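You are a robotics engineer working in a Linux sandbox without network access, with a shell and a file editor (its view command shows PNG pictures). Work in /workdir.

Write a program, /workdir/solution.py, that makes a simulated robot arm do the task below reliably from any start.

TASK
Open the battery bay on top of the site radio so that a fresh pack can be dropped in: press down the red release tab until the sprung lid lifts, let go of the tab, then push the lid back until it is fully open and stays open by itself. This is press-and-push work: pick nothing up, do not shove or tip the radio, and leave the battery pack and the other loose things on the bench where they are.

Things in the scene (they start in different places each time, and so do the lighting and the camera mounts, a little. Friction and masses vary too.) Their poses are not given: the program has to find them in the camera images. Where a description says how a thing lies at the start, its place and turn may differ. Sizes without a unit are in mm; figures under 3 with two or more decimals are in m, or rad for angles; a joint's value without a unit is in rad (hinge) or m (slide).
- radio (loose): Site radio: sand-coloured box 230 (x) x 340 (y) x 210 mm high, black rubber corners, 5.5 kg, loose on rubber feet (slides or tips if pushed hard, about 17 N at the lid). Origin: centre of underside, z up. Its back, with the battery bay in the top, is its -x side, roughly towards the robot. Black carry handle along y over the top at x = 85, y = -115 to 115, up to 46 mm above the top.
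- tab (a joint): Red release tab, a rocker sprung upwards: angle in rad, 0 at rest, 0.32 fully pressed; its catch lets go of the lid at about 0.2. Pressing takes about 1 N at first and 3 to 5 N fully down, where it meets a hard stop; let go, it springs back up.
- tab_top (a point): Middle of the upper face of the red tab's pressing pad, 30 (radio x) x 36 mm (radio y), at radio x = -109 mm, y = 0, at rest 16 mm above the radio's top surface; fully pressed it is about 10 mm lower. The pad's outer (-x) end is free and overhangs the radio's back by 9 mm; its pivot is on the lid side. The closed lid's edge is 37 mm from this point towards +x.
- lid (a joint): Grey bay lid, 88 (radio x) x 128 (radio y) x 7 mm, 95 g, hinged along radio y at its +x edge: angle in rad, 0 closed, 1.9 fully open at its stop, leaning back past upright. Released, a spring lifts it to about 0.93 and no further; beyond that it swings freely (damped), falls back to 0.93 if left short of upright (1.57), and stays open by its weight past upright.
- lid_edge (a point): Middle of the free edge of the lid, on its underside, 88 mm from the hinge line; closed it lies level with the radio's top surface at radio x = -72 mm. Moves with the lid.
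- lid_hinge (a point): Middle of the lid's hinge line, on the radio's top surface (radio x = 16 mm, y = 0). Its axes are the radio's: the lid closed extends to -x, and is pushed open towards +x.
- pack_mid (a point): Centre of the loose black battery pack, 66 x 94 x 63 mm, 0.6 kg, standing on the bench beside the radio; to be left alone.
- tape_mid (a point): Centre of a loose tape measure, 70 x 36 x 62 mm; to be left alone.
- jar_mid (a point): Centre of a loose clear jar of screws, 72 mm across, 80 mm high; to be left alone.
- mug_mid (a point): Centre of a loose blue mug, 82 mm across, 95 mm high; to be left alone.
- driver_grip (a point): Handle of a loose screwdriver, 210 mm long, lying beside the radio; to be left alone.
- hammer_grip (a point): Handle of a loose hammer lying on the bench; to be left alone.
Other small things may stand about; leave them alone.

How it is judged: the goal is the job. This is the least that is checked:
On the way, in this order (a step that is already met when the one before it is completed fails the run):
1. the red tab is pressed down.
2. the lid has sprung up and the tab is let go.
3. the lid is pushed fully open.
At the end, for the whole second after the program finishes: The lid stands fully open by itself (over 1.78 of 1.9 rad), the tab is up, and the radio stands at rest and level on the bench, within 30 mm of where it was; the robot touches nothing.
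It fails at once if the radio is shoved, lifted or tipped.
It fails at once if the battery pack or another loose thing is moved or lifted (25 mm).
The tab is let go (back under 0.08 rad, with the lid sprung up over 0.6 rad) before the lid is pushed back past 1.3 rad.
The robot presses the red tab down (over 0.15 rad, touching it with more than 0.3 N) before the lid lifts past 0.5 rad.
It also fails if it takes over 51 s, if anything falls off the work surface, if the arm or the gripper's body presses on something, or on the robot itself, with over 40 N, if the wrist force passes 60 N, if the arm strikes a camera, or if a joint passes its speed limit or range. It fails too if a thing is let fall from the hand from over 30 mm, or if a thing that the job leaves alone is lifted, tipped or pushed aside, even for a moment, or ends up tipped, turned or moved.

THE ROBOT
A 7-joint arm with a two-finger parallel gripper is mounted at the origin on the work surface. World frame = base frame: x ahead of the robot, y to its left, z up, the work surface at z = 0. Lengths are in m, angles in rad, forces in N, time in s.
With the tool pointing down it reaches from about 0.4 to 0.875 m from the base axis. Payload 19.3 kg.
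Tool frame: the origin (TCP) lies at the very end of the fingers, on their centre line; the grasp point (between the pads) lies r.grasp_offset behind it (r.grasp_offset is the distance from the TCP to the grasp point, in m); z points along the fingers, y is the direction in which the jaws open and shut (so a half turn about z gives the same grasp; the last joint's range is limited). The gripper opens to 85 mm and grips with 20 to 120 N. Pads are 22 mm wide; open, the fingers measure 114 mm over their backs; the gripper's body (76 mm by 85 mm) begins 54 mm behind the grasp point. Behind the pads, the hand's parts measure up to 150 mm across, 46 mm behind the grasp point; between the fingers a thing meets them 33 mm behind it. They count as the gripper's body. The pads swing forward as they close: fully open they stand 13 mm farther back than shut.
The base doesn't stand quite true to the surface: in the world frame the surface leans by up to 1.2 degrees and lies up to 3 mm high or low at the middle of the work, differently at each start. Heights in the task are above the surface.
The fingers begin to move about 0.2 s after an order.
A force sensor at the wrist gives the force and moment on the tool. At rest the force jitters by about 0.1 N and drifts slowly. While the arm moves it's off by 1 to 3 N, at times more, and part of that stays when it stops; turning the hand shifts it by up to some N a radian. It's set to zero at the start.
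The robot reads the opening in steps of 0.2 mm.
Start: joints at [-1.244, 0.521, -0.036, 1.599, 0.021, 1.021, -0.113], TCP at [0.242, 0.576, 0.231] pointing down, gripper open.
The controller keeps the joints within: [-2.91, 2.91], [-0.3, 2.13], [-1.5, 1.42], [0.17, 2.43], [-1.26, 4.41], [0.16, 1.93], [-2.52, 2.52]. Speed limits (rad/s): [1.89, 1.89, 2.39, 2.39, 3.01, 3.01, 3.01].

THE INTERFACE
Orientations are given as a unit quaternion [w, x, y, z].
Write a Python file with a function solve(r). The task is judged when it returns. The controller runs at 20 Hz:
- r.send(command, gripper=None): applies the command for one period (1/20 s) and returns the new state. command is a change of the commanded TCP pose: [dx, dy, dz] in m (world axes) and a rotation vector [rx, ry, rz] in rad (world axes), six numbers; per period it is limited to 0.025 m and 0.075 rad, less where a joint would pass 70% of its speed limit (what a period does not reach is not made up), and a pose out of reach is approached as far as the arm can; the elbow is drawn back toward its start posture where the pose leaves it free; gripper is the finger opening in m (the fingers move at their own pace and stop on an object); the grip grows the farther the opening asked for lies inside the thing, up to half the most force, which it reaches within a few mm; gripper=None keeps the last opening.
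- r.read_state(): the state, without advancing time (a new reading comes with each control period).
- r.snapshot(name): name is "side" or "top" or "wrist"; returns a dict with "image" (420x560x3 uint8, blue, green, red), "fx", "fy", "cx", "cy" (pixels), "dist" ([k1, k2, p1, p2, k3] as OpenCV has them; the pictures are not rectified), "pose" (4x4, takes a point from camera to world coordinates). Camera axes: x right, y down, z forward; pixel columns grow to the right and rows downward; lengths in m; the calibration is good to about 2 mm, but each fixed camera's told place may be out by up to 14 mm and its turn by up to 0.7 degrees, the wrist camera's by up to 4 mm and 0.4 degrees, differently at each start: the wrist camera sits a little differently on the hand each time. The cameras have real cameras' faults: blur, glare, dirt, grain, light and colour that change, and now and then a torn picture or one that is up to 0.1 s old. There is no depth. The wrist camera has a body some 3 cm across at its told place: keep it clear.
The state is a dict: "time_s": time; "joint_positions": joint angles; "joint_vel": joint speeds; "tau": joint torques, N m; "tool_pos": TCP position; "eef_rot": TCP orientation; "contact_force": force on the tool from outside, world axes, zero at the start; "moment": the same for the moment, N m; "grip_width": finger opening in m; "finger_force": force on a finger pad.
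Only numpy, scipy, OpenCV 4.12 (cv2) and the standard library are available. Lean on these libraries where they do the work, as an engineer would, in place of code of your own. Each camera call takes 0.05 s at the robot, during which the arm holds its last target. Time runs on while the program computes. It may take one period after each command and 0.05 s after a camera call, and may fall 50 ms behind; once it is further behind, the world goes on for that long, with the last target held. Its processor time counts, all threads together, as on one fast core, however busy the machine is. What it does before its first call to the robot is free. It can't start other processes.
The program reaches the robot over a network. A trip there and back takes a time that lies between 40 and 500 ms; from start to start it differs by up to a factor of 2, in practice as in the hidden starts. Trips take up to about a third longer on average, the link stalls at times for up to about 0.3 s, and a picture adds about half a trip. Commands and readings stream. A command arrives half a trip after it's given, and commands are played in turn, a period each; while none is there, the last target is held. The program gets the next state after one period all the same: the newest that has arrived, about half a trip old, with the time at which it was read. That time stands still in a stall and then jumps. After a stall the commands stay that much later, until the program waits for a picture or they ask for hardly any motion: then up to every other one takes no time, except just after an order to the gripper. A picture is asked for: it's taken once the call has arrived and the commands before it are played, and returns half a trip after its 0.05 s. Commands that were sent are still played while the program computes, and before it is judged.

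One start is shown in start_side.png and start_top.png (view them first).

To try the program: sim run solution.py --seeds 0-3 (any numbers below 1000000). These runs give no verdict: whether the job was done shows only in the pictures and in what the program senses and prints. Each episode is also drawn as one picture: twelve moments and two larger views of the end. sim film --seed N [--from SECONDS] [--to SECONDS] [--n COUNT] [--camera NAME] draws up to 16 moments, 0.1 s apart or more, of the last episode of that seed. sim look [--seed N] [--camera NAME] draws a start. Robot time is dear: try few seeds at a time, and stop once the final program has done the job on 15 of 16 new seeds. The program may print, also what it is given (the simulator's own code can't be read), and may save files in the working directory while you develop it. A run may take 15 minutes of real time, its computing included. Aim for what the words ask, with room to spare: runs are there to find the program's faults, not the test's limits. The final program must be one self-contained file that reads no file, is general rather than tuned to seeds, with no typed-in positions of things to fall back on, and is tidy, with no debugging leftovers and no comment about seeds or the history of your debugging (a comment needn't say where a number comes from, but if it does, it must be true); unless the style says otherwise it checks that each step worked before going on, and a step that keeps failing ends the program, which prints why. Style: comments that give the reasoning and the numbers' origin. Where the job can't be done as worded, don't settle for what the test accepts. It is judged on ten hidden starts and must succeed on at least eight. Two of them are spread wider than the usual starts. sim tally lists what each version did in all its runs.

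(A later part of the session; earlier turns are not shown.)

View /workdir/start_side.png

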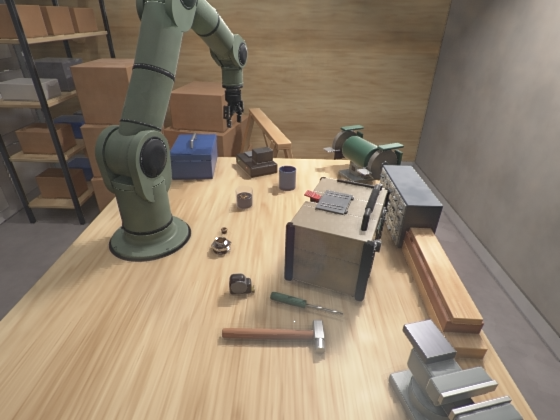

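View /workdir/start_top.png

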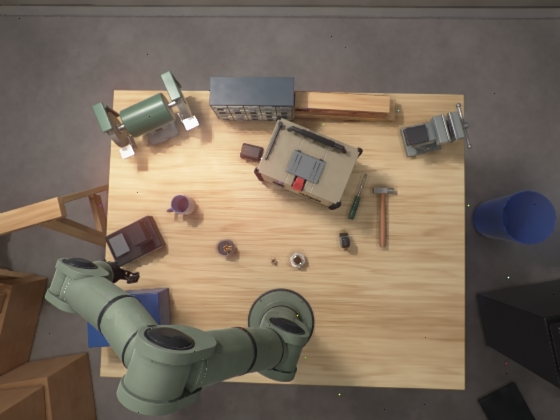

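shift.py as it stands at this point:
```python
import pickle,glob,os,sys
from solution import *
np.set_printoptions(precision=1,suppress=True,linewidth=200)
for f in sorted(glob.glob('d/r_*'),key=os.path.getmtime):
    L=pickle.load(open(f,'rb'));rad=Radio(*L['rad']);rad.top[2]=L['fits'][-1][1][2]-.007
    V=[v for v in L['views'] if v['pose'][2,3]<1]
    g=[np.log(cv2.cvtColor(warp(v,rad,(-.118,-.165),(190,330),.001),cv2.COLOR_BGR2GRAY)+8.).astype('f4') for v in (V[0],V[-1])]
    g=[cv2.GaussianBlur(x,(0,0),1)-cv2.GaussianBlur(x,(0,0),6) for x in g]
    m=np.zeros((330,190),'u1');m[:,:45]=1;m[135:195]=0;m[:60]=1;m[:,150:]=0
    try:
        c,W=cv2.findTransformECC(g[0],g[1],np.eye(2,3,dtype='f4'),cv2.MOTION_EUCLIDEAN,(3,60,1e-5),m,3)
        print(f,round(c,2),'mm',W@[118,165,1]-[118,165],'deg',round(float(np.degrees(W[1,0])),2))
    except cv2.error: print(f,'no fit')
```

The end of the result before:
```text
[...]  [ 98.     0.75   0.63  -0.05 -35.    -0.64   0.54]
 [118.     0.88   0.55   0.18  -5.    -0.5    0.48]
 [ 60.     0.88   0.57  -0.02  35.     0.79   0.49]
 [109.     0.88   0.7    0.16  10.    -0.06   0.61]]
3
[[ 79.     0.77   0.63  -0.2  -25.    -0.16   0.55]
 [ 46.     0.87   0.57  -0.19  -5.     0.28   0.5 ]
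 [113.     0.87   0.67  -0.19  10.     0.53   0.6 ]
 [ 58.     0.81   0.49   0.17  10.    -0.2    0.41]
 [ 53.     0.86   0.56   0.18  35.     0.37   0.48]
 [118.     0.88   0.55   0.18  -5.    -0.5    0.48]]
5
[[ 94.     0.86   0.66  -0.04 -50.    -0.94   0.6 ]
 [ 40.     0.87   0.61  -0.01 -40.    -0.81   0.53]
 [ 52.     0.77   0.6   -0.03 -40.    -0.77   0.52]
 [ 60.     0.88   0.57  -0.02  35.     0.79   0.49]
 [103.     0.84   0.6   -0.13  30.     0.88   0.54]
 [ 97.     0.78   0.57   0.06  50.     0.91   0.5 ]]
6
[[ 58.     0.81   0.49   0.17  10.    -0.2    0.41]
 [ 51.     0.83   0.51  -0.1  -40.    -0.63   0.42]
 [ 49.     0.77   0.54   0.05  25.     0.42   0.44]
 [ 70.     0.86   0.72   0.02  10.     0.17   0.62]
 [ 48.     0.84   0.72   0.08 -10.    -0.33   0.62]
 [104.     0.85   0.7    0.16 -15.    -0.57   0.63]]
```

```bash
cd /workdir; rm d/r_*; cat solution.py rec.py > dev.py; for s in 97 103 58 104; do sim run dev.py --seeds $s; done; python3 shift.py
```

```text
seed 97: ran (31.44 s, 0.77 s of it while the program computed)
  peaks (forces smoothed over 0.04 s; joint_speed as a share of its limit): {'wrist_N': 18.24, 'joint_speed': 0.38}
  printed:
      radio [0.555 0.061 0.21 ] 50.5 top cam off 8 mm
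      creep t=10.1+1.3 True end=[-113.1   -0.    17.4] F=[-2.  -0.3  2.3] peak=3.8
      creep t=11.4+2.1 False end=[-122.8    0.     9.4] F=[1.3 0.2 1. ] peak=2.8
      creep t=13.5+1.6 True end=[-1.267e+02 -1.000e-01  6.000e+00] F=[3.6 0.8 5.7] peak=7.0
    tab let go, lid sprung up to 0.95 rad
      creep t=23.6+3.3 True end=[29.3 -0.  72.8] F=[-4.8  0.3  1.1] peak=5.1
    lid stands open by itself at 1.95 rad
      scores [0.78, 0.75, 0.78, 0.76, 0.79, (0.73, 0.95), (0.73, 0.95), (0.73, 0.95), (0.69, 1.95), (0.68, 1.95), (0.68, 1.95)]
      radio shift [-1.3 -1.5  2.9]
      q [-1.25  0.18 -0.08  1.33 -0.03  0.84 -0.11] [-0.    0.52  0.09  2.    0.02  1.41  2.26]
seed 97 drawn, picture: /workdir/pics/film_12_97.png
1 run
seed 103: ran (32.38 s, 0.71 s of it while the program computed)
  peaks (forces smoothed over 0.04 s; joint_speed as a share of its limit): {'wrist_N': 13.02, 'joint_speed': 0.33}
  printed:
      radio [ 0.561 -0.136  0.21 ] 26.5 top cam off 25 mm
      creep t=11.9+1.8 True end=[-1.131e+02 -1.000e-01  1.300e+01] F=[-2.4 -0.3  2.9] peak=4.7
      creep t=13.7+1.9 False end=[-122.7    0.     4.9] F=[1.4 0.2 1.3] peak=2.9
      creep t=15.6+1.6 True end=[-1.268e+02 -1.000e-01  1.300e+00] F=[4.1 0.9 6.2] peak=8.0
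    tab let go, lid sprung up to 0.95 rad
      creep t=25.5+2.4 True end=[26.2 -0.  68.4] F=[-5.   0.7  0.8] peak=5.6
    lid stands open by itself at 1.90 rad
      scores [0.81, 0.8, 0.81, 0.8, 0.81, (0.79, 0.95), (0.79, 0.95), (0.79, 0.9), (0.74, 1.9), (0.73, 1.9), (0.73, 1.9)]
      radio shift [-1.8 -0.9 -1.5]
      q [-1.25  0.1  -0.07  1.33 -0.06  0.84 -0.11] [0.33 0.52 0.23 1.97 0.02 1.41 2.27]
seed 103 drawn, picture: /workdir/pics/film_13_103.png
1 run
seed 58: ran (30.62 s, 0.75 s of it while the program computed)
  peaks (forces smoothed over 0.04 s; joint_speed as a share of its limit): {'wrist_N': 12.94, 'joint_speed': 0.35}
  printed:
      radio [0.497 0.192 0.21 ] 10.0 top cam off 9 mm
      creep t=9.2+1.3 True end=[-113.1    0.    17.5] F=[-2.   0.1  2.1] peak=3.2
      creep t=10.4+1.6 False end=[-122.8   -0.     9.4] F=[0.9 0.  0.8] peak=2.6
      creep t=12.0+2.0 True end=[-1.286e+02  1.000e-01  4.400e+00] F=[ 4.2 -0.7  6. ] peak=8.0
    tab let go, lid sprung up to 0.95 rad
      creep t=22.2+3.8 True end=[31.2  0.  72.8] F=[-5.5 -0.1  1.8] peak=6.3
    lid stands open by itself at 1.95 rad
      scores [0.8, 0.76, 0.79, 0.77, 0.79, (0.73, 0.95), (0.73, 0.95), (0.73, 0.95), (0.74, 1.95), (0.74, 1.95), (0.74, 1.95)]
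      radio shift [-3.9 -0.7  3. ]
      q [-1.25  0.13 -0.07  1.33 -0.02  0.79 -0.11] [-0.43  0.52  0.08  2.15  0.02  1.41  1.31]
seed 58 drawn, picture: /workdir/pics/film_14_58.png
1 run
seed 104: ran (29.66 s, 0.69 s of it while the program computed)
  peaks (forces smoothed over 0.04 s; joint_speed as a share of its limit): {'wrist_N': 15.14, 'joint_speed': 0.42}
  printed:
      radio [0.688 0.152 0.21 ] -13.0 top cam off 22 mm
      creep t=9.3+1.7 True end=[-113.1    0.3   16.9] F=[-2.4 -0.   2.3] peak=4.5
      creep t=11.0+1.6 False end=[-122.7    0.2    8.8] F=[ 0.7 -0.1  1.1] peak=2.9
      creep t=12.7+1.7 True end=[-127.6    0.3    4.7] F=[ 3.2 -0.4  5.6] peak=7.2
    tab let go, lid sprung up to 0.95 rad
      creep t=22.4+2.9 True end=[27.7  0.3 72.8] F=[-4.8 -0.7  0.9] peak=5.1
    lid stands open by itself at 1.90 rad
      scores [0.83, 0.79, 0.82, 0.8, 0.81, (0.74, 0.95), (0.74, 0.95), (0.74, 0.9), (0.73, 1.9), (0.73, 1.9), (0.74, 1.9)]
      radio shift [-1.9  0.4  2.4]
      q [-1.25  0.32 -0.04  1.04 -0.05  0.95 -0.11] [-0.27  0.66  0.1   1.71  0.02  1.52  1.06]
seed 104 drawn, picture: /workdir/pics/film_15_104.png
1 run
d/r_5537_527.pkl 0.97 mm [0.1 0.2] deg 0.02
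d/r_5549_-1126.pkl 0.91 mm [-0.2 -0.4] deg 0.04
d/r_5009_1836.pkl 0.83 mm [-0.7  0.1] deg -0.05
d/r_6669_1584.pkl 0.74 mm [0.1 0. ] deg 0.01
```

```bash
cd /workdir; sed -n 160,400p solution.py; sim film --seed 103 --from 21 --to 30 --n 12 --camera side
```

```text


def spread(limit_deg, step_deg):
    return np.radians(np.arange(-limit_deg, limit_deg + step_deg / 2, step_deg))


# ---------------------------------------------------------------------- motion

class Arm:
    """Keeps track of the commanded pose, since commands are increments."""

    def __init__(self, robot):
        self.robot = robot
        self.state = robot.read_state()
        self.forces = deque([self.state["contact_force"]], maxlen=3)
        self.adopt_measured_pose()

    def adopt_measured_pose(self):
        self.position = np.array(self.state["tool_pos"])
        self.rotation = Rotation.from_quat(np.roll(self.state["eef_rot"], -1))

    def step(self, shift=np.zeros(3), turn=np.zeros(3), gripper=None):
        last_read = self.state["time_s"]
        self.state = self.robot.send(np.r_[shift, turn], gripper)
        self.position = self.position + shift
        self.rotation = Rotation.from_rotvec(turn) * self.rotation
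        if self.state["time_s"] > last_read:  # a stalled link repeats its last reading
            self.forces.append(self.state["contact_force"])

    def hold(self, seconds):
        for _ in range(round(seconds / PERIOD)):
            self.step()

    def force(self):
        """Median of the last three readings: jerks of the arm give one-period spikes."""
        return np.median(self.forces, axis=0)

    def pressing(self, limit, zero):
        """Is the force, less `zero`, over `limit`? Motion can fake it, so confirm at rest."""
        if np.linalg.norm(self.force() - zero) <= limit:
            return False
        self.hold(0.3)
        return np.linalg.norm(self.force() - zero) > limit

    def move(self, target, rotation=None, speed=0.3):
        """Minimum-jerk straight move; `speed` is the peak, 1.875 times the mean.

        A stall of the link stops the arm dead, and the jolt at the wrist grows with
        the speed, so it stays well under the controller's 0.5 m/s.
        """
        shift = target - self.position
        turn = np.zeros(3) if rotation is None else (rotation * self.rotation.inv()).as_rotvec()
        seconds = 1.875 * max(np.linalg.norm(shift) / speed, np.linalg.norm(turn) / 1.0, 0.3)
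        t = np.linspace(0, 1, round(seconds / PERIOD) + 1)
        for share in np.diff(t ** 3 * (10 - 15 * t + 6 * t ** 2)):
            self.step(shift * share, turn * share)

    def settle(self):
        """Wait until the readings show the arm still at the commanded place.

        Motion lost at a joint limit is not made up, so if it does not get there,
        the measured pose becomes the commanded one and False is returned.
        """
        for _ in range(round(1.5 / PERIOD)):  # longest round trip, a stall and the arm's lag
            self.step()
            arrived = np.linalg.norm(self.state["tool_pos"] - self.position) < 0.0025
            if arrived and np.abs(self.state["joint_vel"]).max() < 0.02:
                self.hold(0.15)  # a picture may be 0.1 s old; also refreshes force()
                return True
        self.adopt_measured_pose()
        return False

    def place(self, target):
        """Move to a point from which a contact begins, and make sure of being there."""
        for _ in range(ATTEMPTS):
            self.move(target, speed=0.2)
            if self.settle():
                return
        raise StepFailed(f"the arm cannot reach {np.round(target, 3)}")

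    def creep(self, direction, distance, limit, zero, lead=0.001):
        """Advance slowly until the force, less `zero`, stays over `limit`; True if it did.

        The arm is stiff (about 8 N/mm measured against the lid's stop) and readings
        are late, so the command never runs more than `lead` ahead of the position
        last reported. That bounds the overshoot whatever the link does.
        """
        direction = np.asarray(direction) / np.linalg.norm(direction)
        start, advanced_at = self.state["tool_pos"], self.state["time_s"]
        stride, sent = lead / 4, 0.0
        while sent < distance:
            if self.pressing(limit, zero):
                return True
            ahead = sent - (self.state["tool_pos"] - start) @ direction
            # Joint friction can swallow the whole lead, hence a stride after a long wait.
            if ahead + stride <= lead or self.state["time_s"] - advanced_at > 0.6:
                self.step(direction * stride)
                sent, advanced_at = sent + stride, self.state["time_s"]
            else:
                self.step()
        self.hold(0.2)  # lets the readings catch up with the last strides
        return self.pressing(limit, zero)


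# ------------------------------------------------------------------------ task

def hand_rotation(radio):
    """Fingers down, square to the radio, camera on the radio's -x side.

    Joint readings put the last joint at about 1.53 + yaw - the hand's bearing from the
    base. It ends at 2.52, so the yaw is capped to keep it 0.2 short of that at the tab,
    where it is highest; the fingers then stand a little askew.
    """
    tab = radio.world([TAB_X, 0, 0])
    bearing = np.arctan2(tab[1], tab[0])
    return Rotation.from_euler("yz", [np.pi, min(radio.yaw, bearing + 0.8)])


def go_look(arm, radio, place):
    arm.move(radio.world(place), hand_rotation(radio))
    arm.settle()  # falling short does no harm here: each picture comes with its pose


def spot_radio(robot):
    """Rough pose from the top camera, searching all the bench in front of the arm."""
    middle_of_reach = Radio([0.64, 0.0, RADIO_HEIGHT], 0.0)  # the arm reaches 0.4 to 0.875
    best_score, best = POOR_SCORE, None  # a doubtful match will do: the wrist camera checks it
    for _ in range(3):
        score, radio, _ = match(robot.snapshot("top"), middle_of_reach, HANDLE_WINDOW,
                                pixel=0.005, reach=0.4, turns=spread(85, 5))
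        if score > best_score:
            best_score, best = score, radio
        if best_score > SURE_SCORE:
            break
    if best is None:
        raise StepFailed("the top camera does not show the radio")
    return best


def measure_radio(arm, radio):
    """Refine the pose with the wrist camera until two pictures in a row agree."""
    previous = None
    for place in (HIGH_LOOK, CLOSE_LOOK, CLOSE_LOOK, HIGH_LOOK, CLOSE_LOOK):
        go_look(arm, radio, place)
        view = arm.robot.snapshot("wrist")
        # The top camera's pose errors add up to 30 mm; search twice that, then finely.
        _, rough, _ = match(view, radio, BAY_WINDOW, 0.002, 0.06, spread(12, 3))
        score, radio_seen, _ = match(view, rough, BAY_WINDOW, 0.001, 0.005, spread(2.5, 0.5))
        if score < GOOD_SCORE:
            continue
        radio = radio_seen
        if (previous is not None and np.linalg.norm(radio.top - previous.top) < 0.005
                and abs(radio.yaw - previous.yaw) < np.radians(2.5)):
            return radio
        previous = radio
    raise StepFailed("the wrist camera gives no consistent view of the tab and lid")


def measure_lid(arm, radio):
    """Lid angle from above: the median of three pictures, in case one is torn."""
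    go_look(arm, radio, HIGH_LOOK)
    # Every 0.05 rad, to a little past the stop so that readings there are not clipped.
    angles = np.arange(0, LID_STOP + 0.16, 0.05)
    readings = []
    for _ in range(3):
        score, _, angle = match(arm.robot.snapshot("wrist"), radio, SWING_WINDOW,
                                pixel=0.002, reach=0.008, lid_angles=angles)
        if score > POOR_SCORE:
            readings.append(angle)
    if not readings:
        raise StepFailed("the wrist camera does not show the bay where it was measured")
    return float(np.median(readings))


def press_tab(arm, radio):
    """Press the tab to its stop and let go; returns the radio with its height as felt."""
    # The bench's lean and offset leave the height open by about 8 mm: start 11 mm
    # above the pad and feel for its 1 N preload. Landing 4 mm outward of its middle
    # gives more leverage and still leaves the fingertip on it with 6 mm of camera error.
    above = radio.world([TAB_X - 0.004, 0, TAB_TOP + 0.011])
    arm.move(above + (0, 0, 0.04))
    arm.place(above)
    zero = arm.force()
    if not arm.creep((0, 0, -1), 0.024, 1.1, zero, lead=0.002):
        print("no tab felt where the camera showed it")
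        arm.move(above + (0, 0, 0.04))
        return radio
    # By the time the arm has stopped, the pad is 1 to 2 mm down.
    felt_top = arm.state["tool_pos"][2] + 0.0015 - TAB_TOP

    # The pad swings outward about as fast as it sinks. In trials a straight push bound
    # at over 11 N, with as much again sideways on the radio; drawn outward by 1 to 1.4
    # times the depth it took 2 N, let go at about 10 mm and met the stop at 12 to 15 mm.
    along_arc = radio.axes @ (-1.2, 0, -1)
    path_per_depth = np.linalg.norm(along_arc)
    # So for the first 8 mm only a jam (8 N) halts the press; after that, the stop (4 N).
    jammed = arm.creep(along_arc, 0.008 * path_per_depth, 8.0, zero, lead=0.002)
    if not jammed:
        arm.creep(along_arc, 0.009 * path_per_depth, 4.0, zero, lead=0.0013)
    arm.hold(0.3)  # lets the lid clear the catch
    arm.move(arm.position + (0, 0, 0.05), speed=0.15)
    return Radio([*radio.top[:2], felt_top], radio.yaw)


def pushing_point(angle):
    """Fingertip place, in radio coordinates, that holds the lid at `angle`.

    Up to upright the lid's edge rests on the fingers' side, 18 mm above the tip, and
    the hand rises with it so that nothing rubs. Past upright the tip's corner leads.
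    """
    height = LID_LENGTH * np.sin(min(angle, np.pi / 2)) - 0.018
    ahead_of_hinge = LID_LENGTH * np.cos(angle) if angle < np.pi / 2 else height / np.tan(angle)
    return np.array([HINGE_X - ahead_of_hinge - PAD_HALF_WIDTH, 0, height])


def push_lid(arm, radio):
    """Sweep the lid over from its sprung angle, touch it onto its stop, and withdraw."""
    # 30 mm short of the sprung lid clears the tongue on its edge and any pose error.
    start = pushing_point(0.93) - (0.030, 0, 0)
    arm.move(radio.world([start[0], 0, 0.110]), hand_rotation(radio))
    arm.place(radio.world(start))
    zero = arm.force()

    # The lid is free up to its stop. 1.75 rad is 11 mm short of it, about twice the
    # wrist camera's error, so the sweep may run at about 40 mm/s.
    sweep = [*np.linspace(start, pushing_point(0.93), 16),
             *[pushing_point(angle) for angle in np.linspace(0.93, 1.75, 37)]]
    for point in sweep:
        arm.step(radio.world(point) - arm.position)
        if arm.pressing(8.0, zero):  # half of what moves the radio
            break
    else:
        arm.settle()
        arm.creep(radio.axes[:, 0], 0.020, 1.5, arm.force())

    # Back off the lid before rising, so as not to drag it along.
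    arm.move(arm.position + radio.axes @ (-0.025, 0, 0.005), speed=0.1)
    arm.move(arm.position + (0, 0, 0.05))


def release_lid(arm, radio):
picture: /workdir/pics/part_5_103.png
```

View /workdir/pics/part_5_103.png

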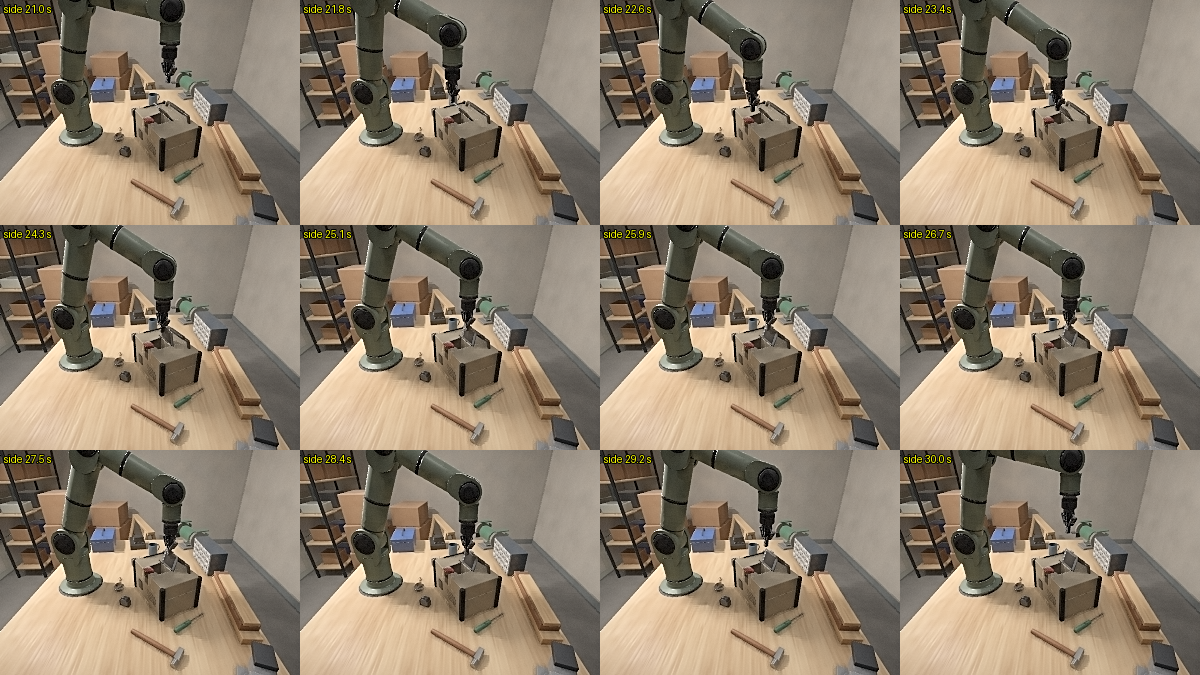

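```bash
cd /workdir; python3 - <<'E'
s=open('solution.py').read()
a='''so the command never runs more than `lead` ahead of the position
        last reported. That bounds the overshoot whatever the link does.'''
b='''so the command is kept within `lead` of the position last reported.
        That keeps the overshoot small however slow the link is.'''
assert a in s; s=s.replace(a,b)
a='''    along_arc = radio.axes @ (-1.2, 0, -1)
    path_per_depth = np.linalg.norm(along_arc)
    # So for the first 8 mm only a jam (8 N) halts the press; after that, the stop (4 N).
'''
b='''    # So for the first 8 mm only a jam (8 N) halts the press; after that, the stop (4 N).
    along_arc = radio.axes @ (-1.2, 0, -1)
    path_per_depth = np.linalg.norm(along_arc)
'''
assert a in s; s=s.replace(a,b)
open('solution.py','w').write(s)
E
sim run solution.py --seeds 1000-1007
```

```text
seed 1000: ran (30.17 s, 0.73 s of it while the program computed)
  peaks (forces smoothed over 0.04 s; joint_speed as a share of its limit): {'wrist_N': 7.5, 'joint_speed': 0.41}
  printed:
    tab let go, lid sprung up to 0.95 rad
    lid stands open by itself at 1.95 rad
seed 1001: ran (31.52 s, 0.68 s of it while the program computed)
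  peaks (forces smoothed over 0.04 s; joint_speed as a share of its limit): {'wrist_N': 15.31, 'joint_speed': 0.39}
  printed:
    tab let go, lid sprung up to 0.95 rad
    lid stands open by itself at 1.90 rad
seed 1002: ran (32.03 s, 0.74 s of it while the program computed)
  peaks (forces smoothed over 0.04 s; joint_speed as a share of its limit): {'wrist_N': 15.24, 'joint_speed': 0.39}
  printed:
    tab let go, lid sprung up to 0.95 rad
    lid stands open by itself at 1.95 rad
seed 1003: ran (33.12 s, 0.79 s of it while the program computed)
  peaks (forces smoothed over 0.04 s; joint_speed as a share of its limit): {'wrist_N': 16.34, 'joint_speed': 0.34}
  printed:
    tab let go, lid sprung up to 0.95 rad
    lid stands open by itself at 1.90 rad
seed 1004: ran (32.41 s, 0.71 s of it while the program computed)
  peaks (forces smoothed over 0.04 s; joint_speed as a share of its limit): {'wrist_N': 19.35, 'joint_speed': 0.36}
  printed:
    tab let go, lid sprung up to 0.95 rad
    lid stands open by itself at 1.90 rad
seed 1005: ran (36.42 s, 0.65 s of it while the program computed)
  peaks (forces smoothed over 0.04 s; joint_speed as a share of its limit): {'wrist_N': 14.86, 'joint_speed': 0.37}
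  printed:
    tab let go, lid sprung up to 0.95 rad
    lid stands open by itself at 1.95 rad
seed 1006: ran (36.44 s, 0.7 s of it while the program computed)
  peaks (forces smoothed over 0.04 s; joint_speed as a share of its limit): {'wrist_N': 12.11, 'joint_speed': 0.38}
  printed:
    tab let go, lid sprung up to 0.95 rad
    lid stands open by itself at 1.90 rad
seed 1007: ran (32.12 s, 0.82 s of it while the program computed)
  peaks (forces smoothed over 0.04 s; joint_speed as a share of its limit): {'wrist_N': 13.11, 'joint_speed': 0.32}
  printed:
    tab let go, lid sprung up to 0.90 rad
    lid stands open by itself at 1.90 rad
seed 1000 drawn, picture: /workdir/pics/film_23_1000.png
seed 1001 drawn, picture: /workdir/pics/film_23_1001.png
seed 1002 drawn, picture: /workdir/pics/film_23_1002.png
seed 1003 drawn, picture: /workdir/pics/film_23_1003.png
seed 1004 drawn, picture: /workdir/pics/film_23_1004.png
seed 1005 drawn, picture: /workdir/pics/film_23_1005.png
seed 1006 drawn, picture: /workdir/pics/film_23_1006.png
seed 1007 drawn, picture: /workdir/pics/film_23_1007.png
8 run
```

```bash
cd /workdir; sim run solution.py --seeds 1008-1015 | grep -v drawn; python3 - <<'E'
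import cv2,glob,numpy as np
A=[cv2.imread(glob.glob(f'pics/film_*_{s}.png')[0]) for s in range(1000,1016)]
cv2.imwrite('d/z.png',np.vstack([np.hstack([cv2.resize(a[675:,:600],(400,300),interpolation=cv2.INTER_AREA) for a in A[i:i+4]]) for i in range(0,16,4)]))
cv2.imwrite('d/z2.png',np.vstack([np.hstack([np.hstack([a[60:225,60:260],a[510:675,960:1160]]) for a in A[i:i+4]]) for i in range(0,16,4)]))
E
sim tally
```

View /workdir/d/z.png

View /workdir/d/z2.png

```text
seed 1008: ran (30.43 s, 0.76 s of it while the program computed)
  peaks (forces smoothed over 0.04 s; joint_speed as a share of its limit): {'wrist_N': 22.91, 'joint_speed': 0.4}
  printed:
    tab let go, lid sprung up to 0.95 rad
    lid stands open by itself at 1.90 rad
seed 1009: ran (31.68 s, 0.77 s of it while the program computed)
  peaks (forces smoothed over 0.04 s; joint_speed as a share of its limit): {'wrist_N': 13.1, 'joint_speed': 0.35}
  printed:
    tab let go, lid sprung up to 0.95 rad
    lid stands open by itself at 1.90 rad
seed 1010: ran (32.12 s, 0.66 s of it while the program computed)
  peaks (forces smoothed over 0.04 s; joint_speed as a share of its limit): {'wrist_N': 12.86, 'joint_speed': 0.41}
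  printed:
    tab let go, lid sprung up to 0.95 rad
    lid stands open by itself at 1.90 rad
seed 1011: ran (31.38 s, 0.78 s of it while the program computed)
  peaks (forces smoothed over 0.04 s; joint_speed as a share of its limit): {'wrist_N': 15.21, 'joint_speed': 0.38}
  printed:
    tab let go, lid sprung up to 0.90 rad
    lid stands open by itself at 1.90 rad
seed 1012: ran (32.42 s, 0.78 s of it while the program computed)
  peaks (forces smoothed over 0.04 s; joint_speed as a share of its limit): {'wrist_N': 14.88, 'joint_speed': 0.34}
  printed:
    tab let go, lid sprung up to 0.90 rad
    lid stands open by itself at 1.90 rad
seed 1013: ran (32.05 s, 0.8 s of it while the program computed)
  peaks (forces smoothed over 0.04 s; joint_speed as a share of its limit): {'wrist_N': 13.67, 'joint_speed': 0.43}
  printed:
    tab let go, lid sprung up to 0.95 rad
    lid stands open by itself at 1.95 rad
seed 1014: ran (35.61 s, 0.69 s of it while the program computed)
  peaks (forces smoothed over 0.04 s; joint_speed as a share of its limit): {'wrist_N': 18.41, 'joint_speed': 0.41}
  printed:
    tab let go, lid sprung up to 0.95 rad
    lid stands open by itself at 1.95 rad
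seed 1015: ran (31.86 s, 0.62 s of it while the program computed)
  peaks (forces smoothed over 0.04 s; joint_speed as a share of its limit): {'wrist_N': 12.78, 'joint_speed': 0.32}
  printed:
    tab let go, lid sprung up to 0.95 rad
    lid stands open by itself at 1.90 rad
8 run
version 1, probe.py: 1 runs, on seeds 0; peak wrist force 0 N, highest fall 0 mm, largest shift of a thing to be left alone 0 mm
version 2, probe.py: 2 runs, on seeds 0,2; peak wrist force 16 N, highest fall 0 mm, largest shift of a thing to be left alone 0 mm
version 3, probe.py: 1 runs, on seeds 1; peak wrist force 21 N, highest fall 0 mm, largest shift of a thing to be left alone 0 mm
version 4, probe2.py: 1 runs, on seeds 1; peak wrist force 16 N, highest fall 0 mm, largest shift of a thing to be left alone 0 mm
version 5, probe2.py: 1 runs, on seeds 1; peak wrist force 17 N, highest fall 0 mm, largest shift of a thing to be left alone 0 mm
version 6, dev.py: 5 runs, on seeds 11,32-35; peak wrist force 19 N, highest fall 0 mm, largest shift of a thing to be left alone 0 mm
version 7, dev.py: 4 runs, on seeds 58,97,103-104; peak wrist force 18 N, highest fall 0 mm, largest shift of a thing to be left alone 0 mm
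version 8, solution.py as it stands: 16 runs, on seeds 1000-1015; peak wrist force 23 N, highest fall 0 mm, largest shift of a thing to be left alone 0 mm
```

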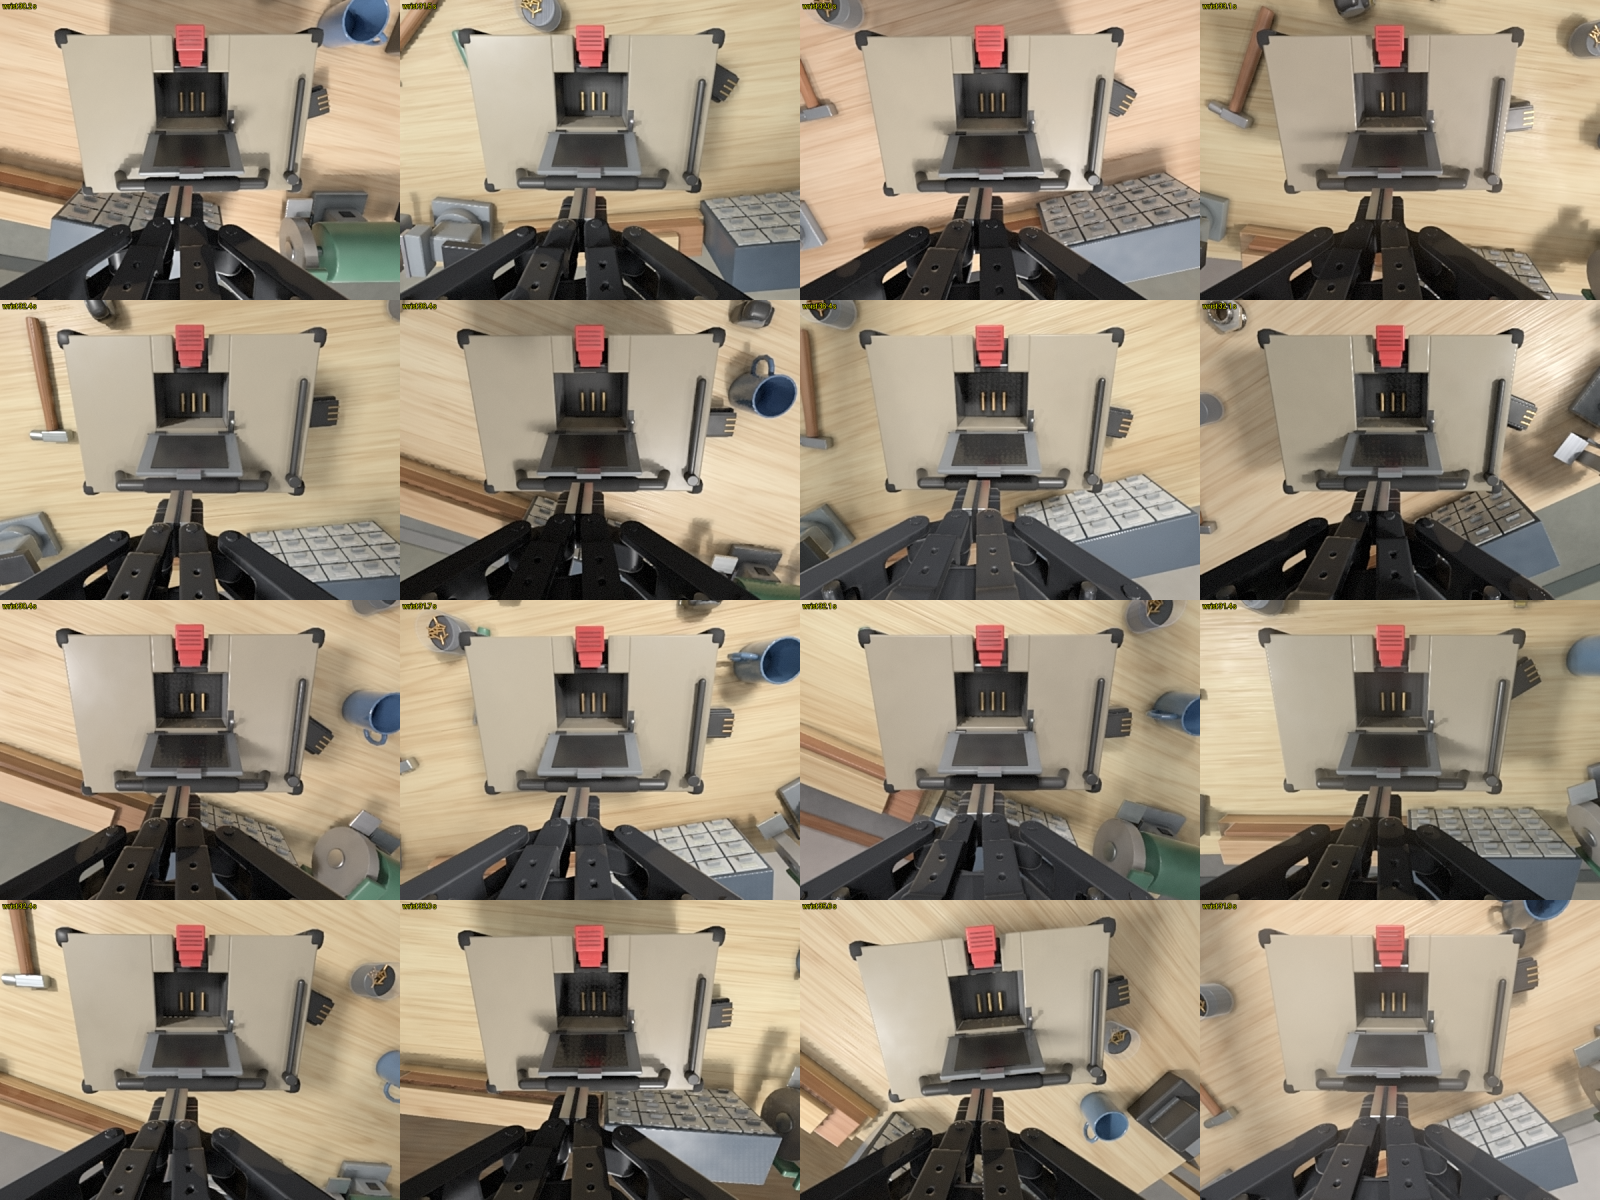

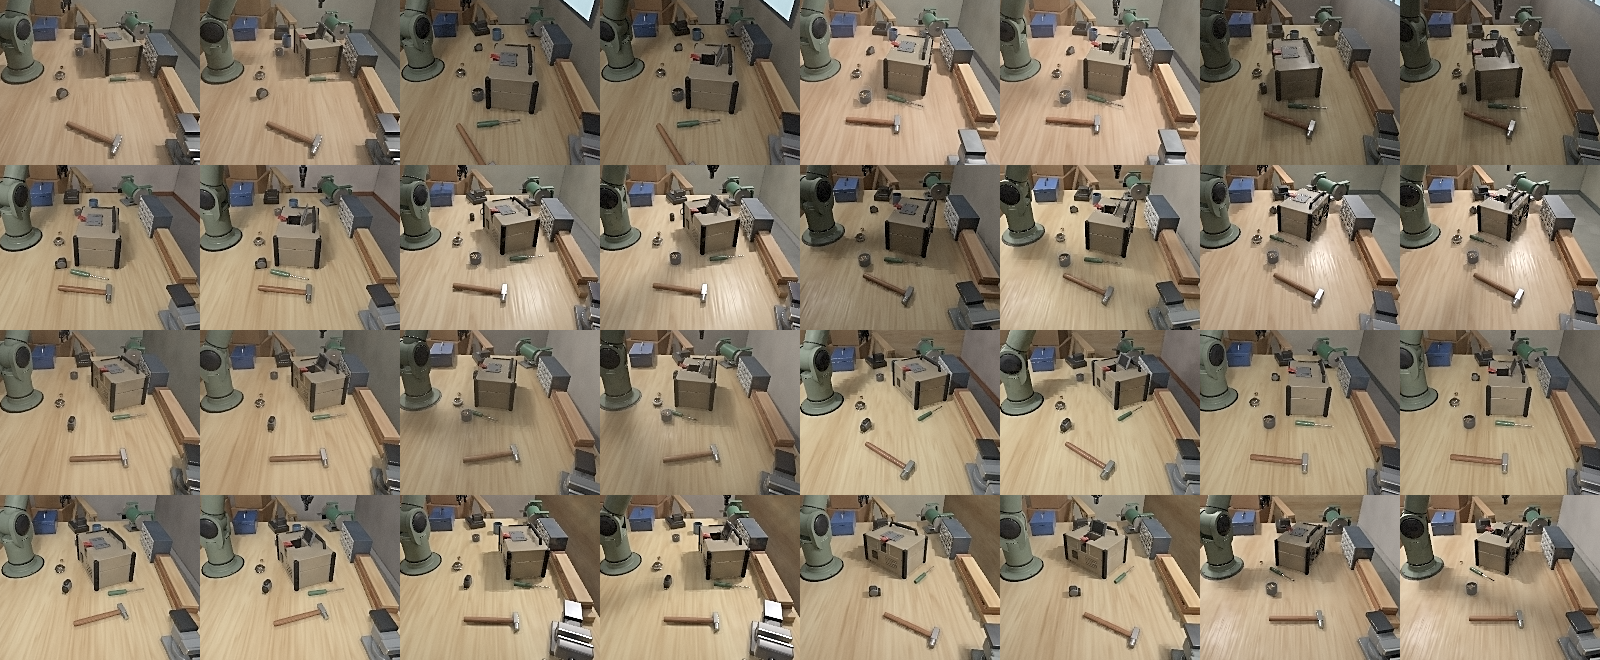

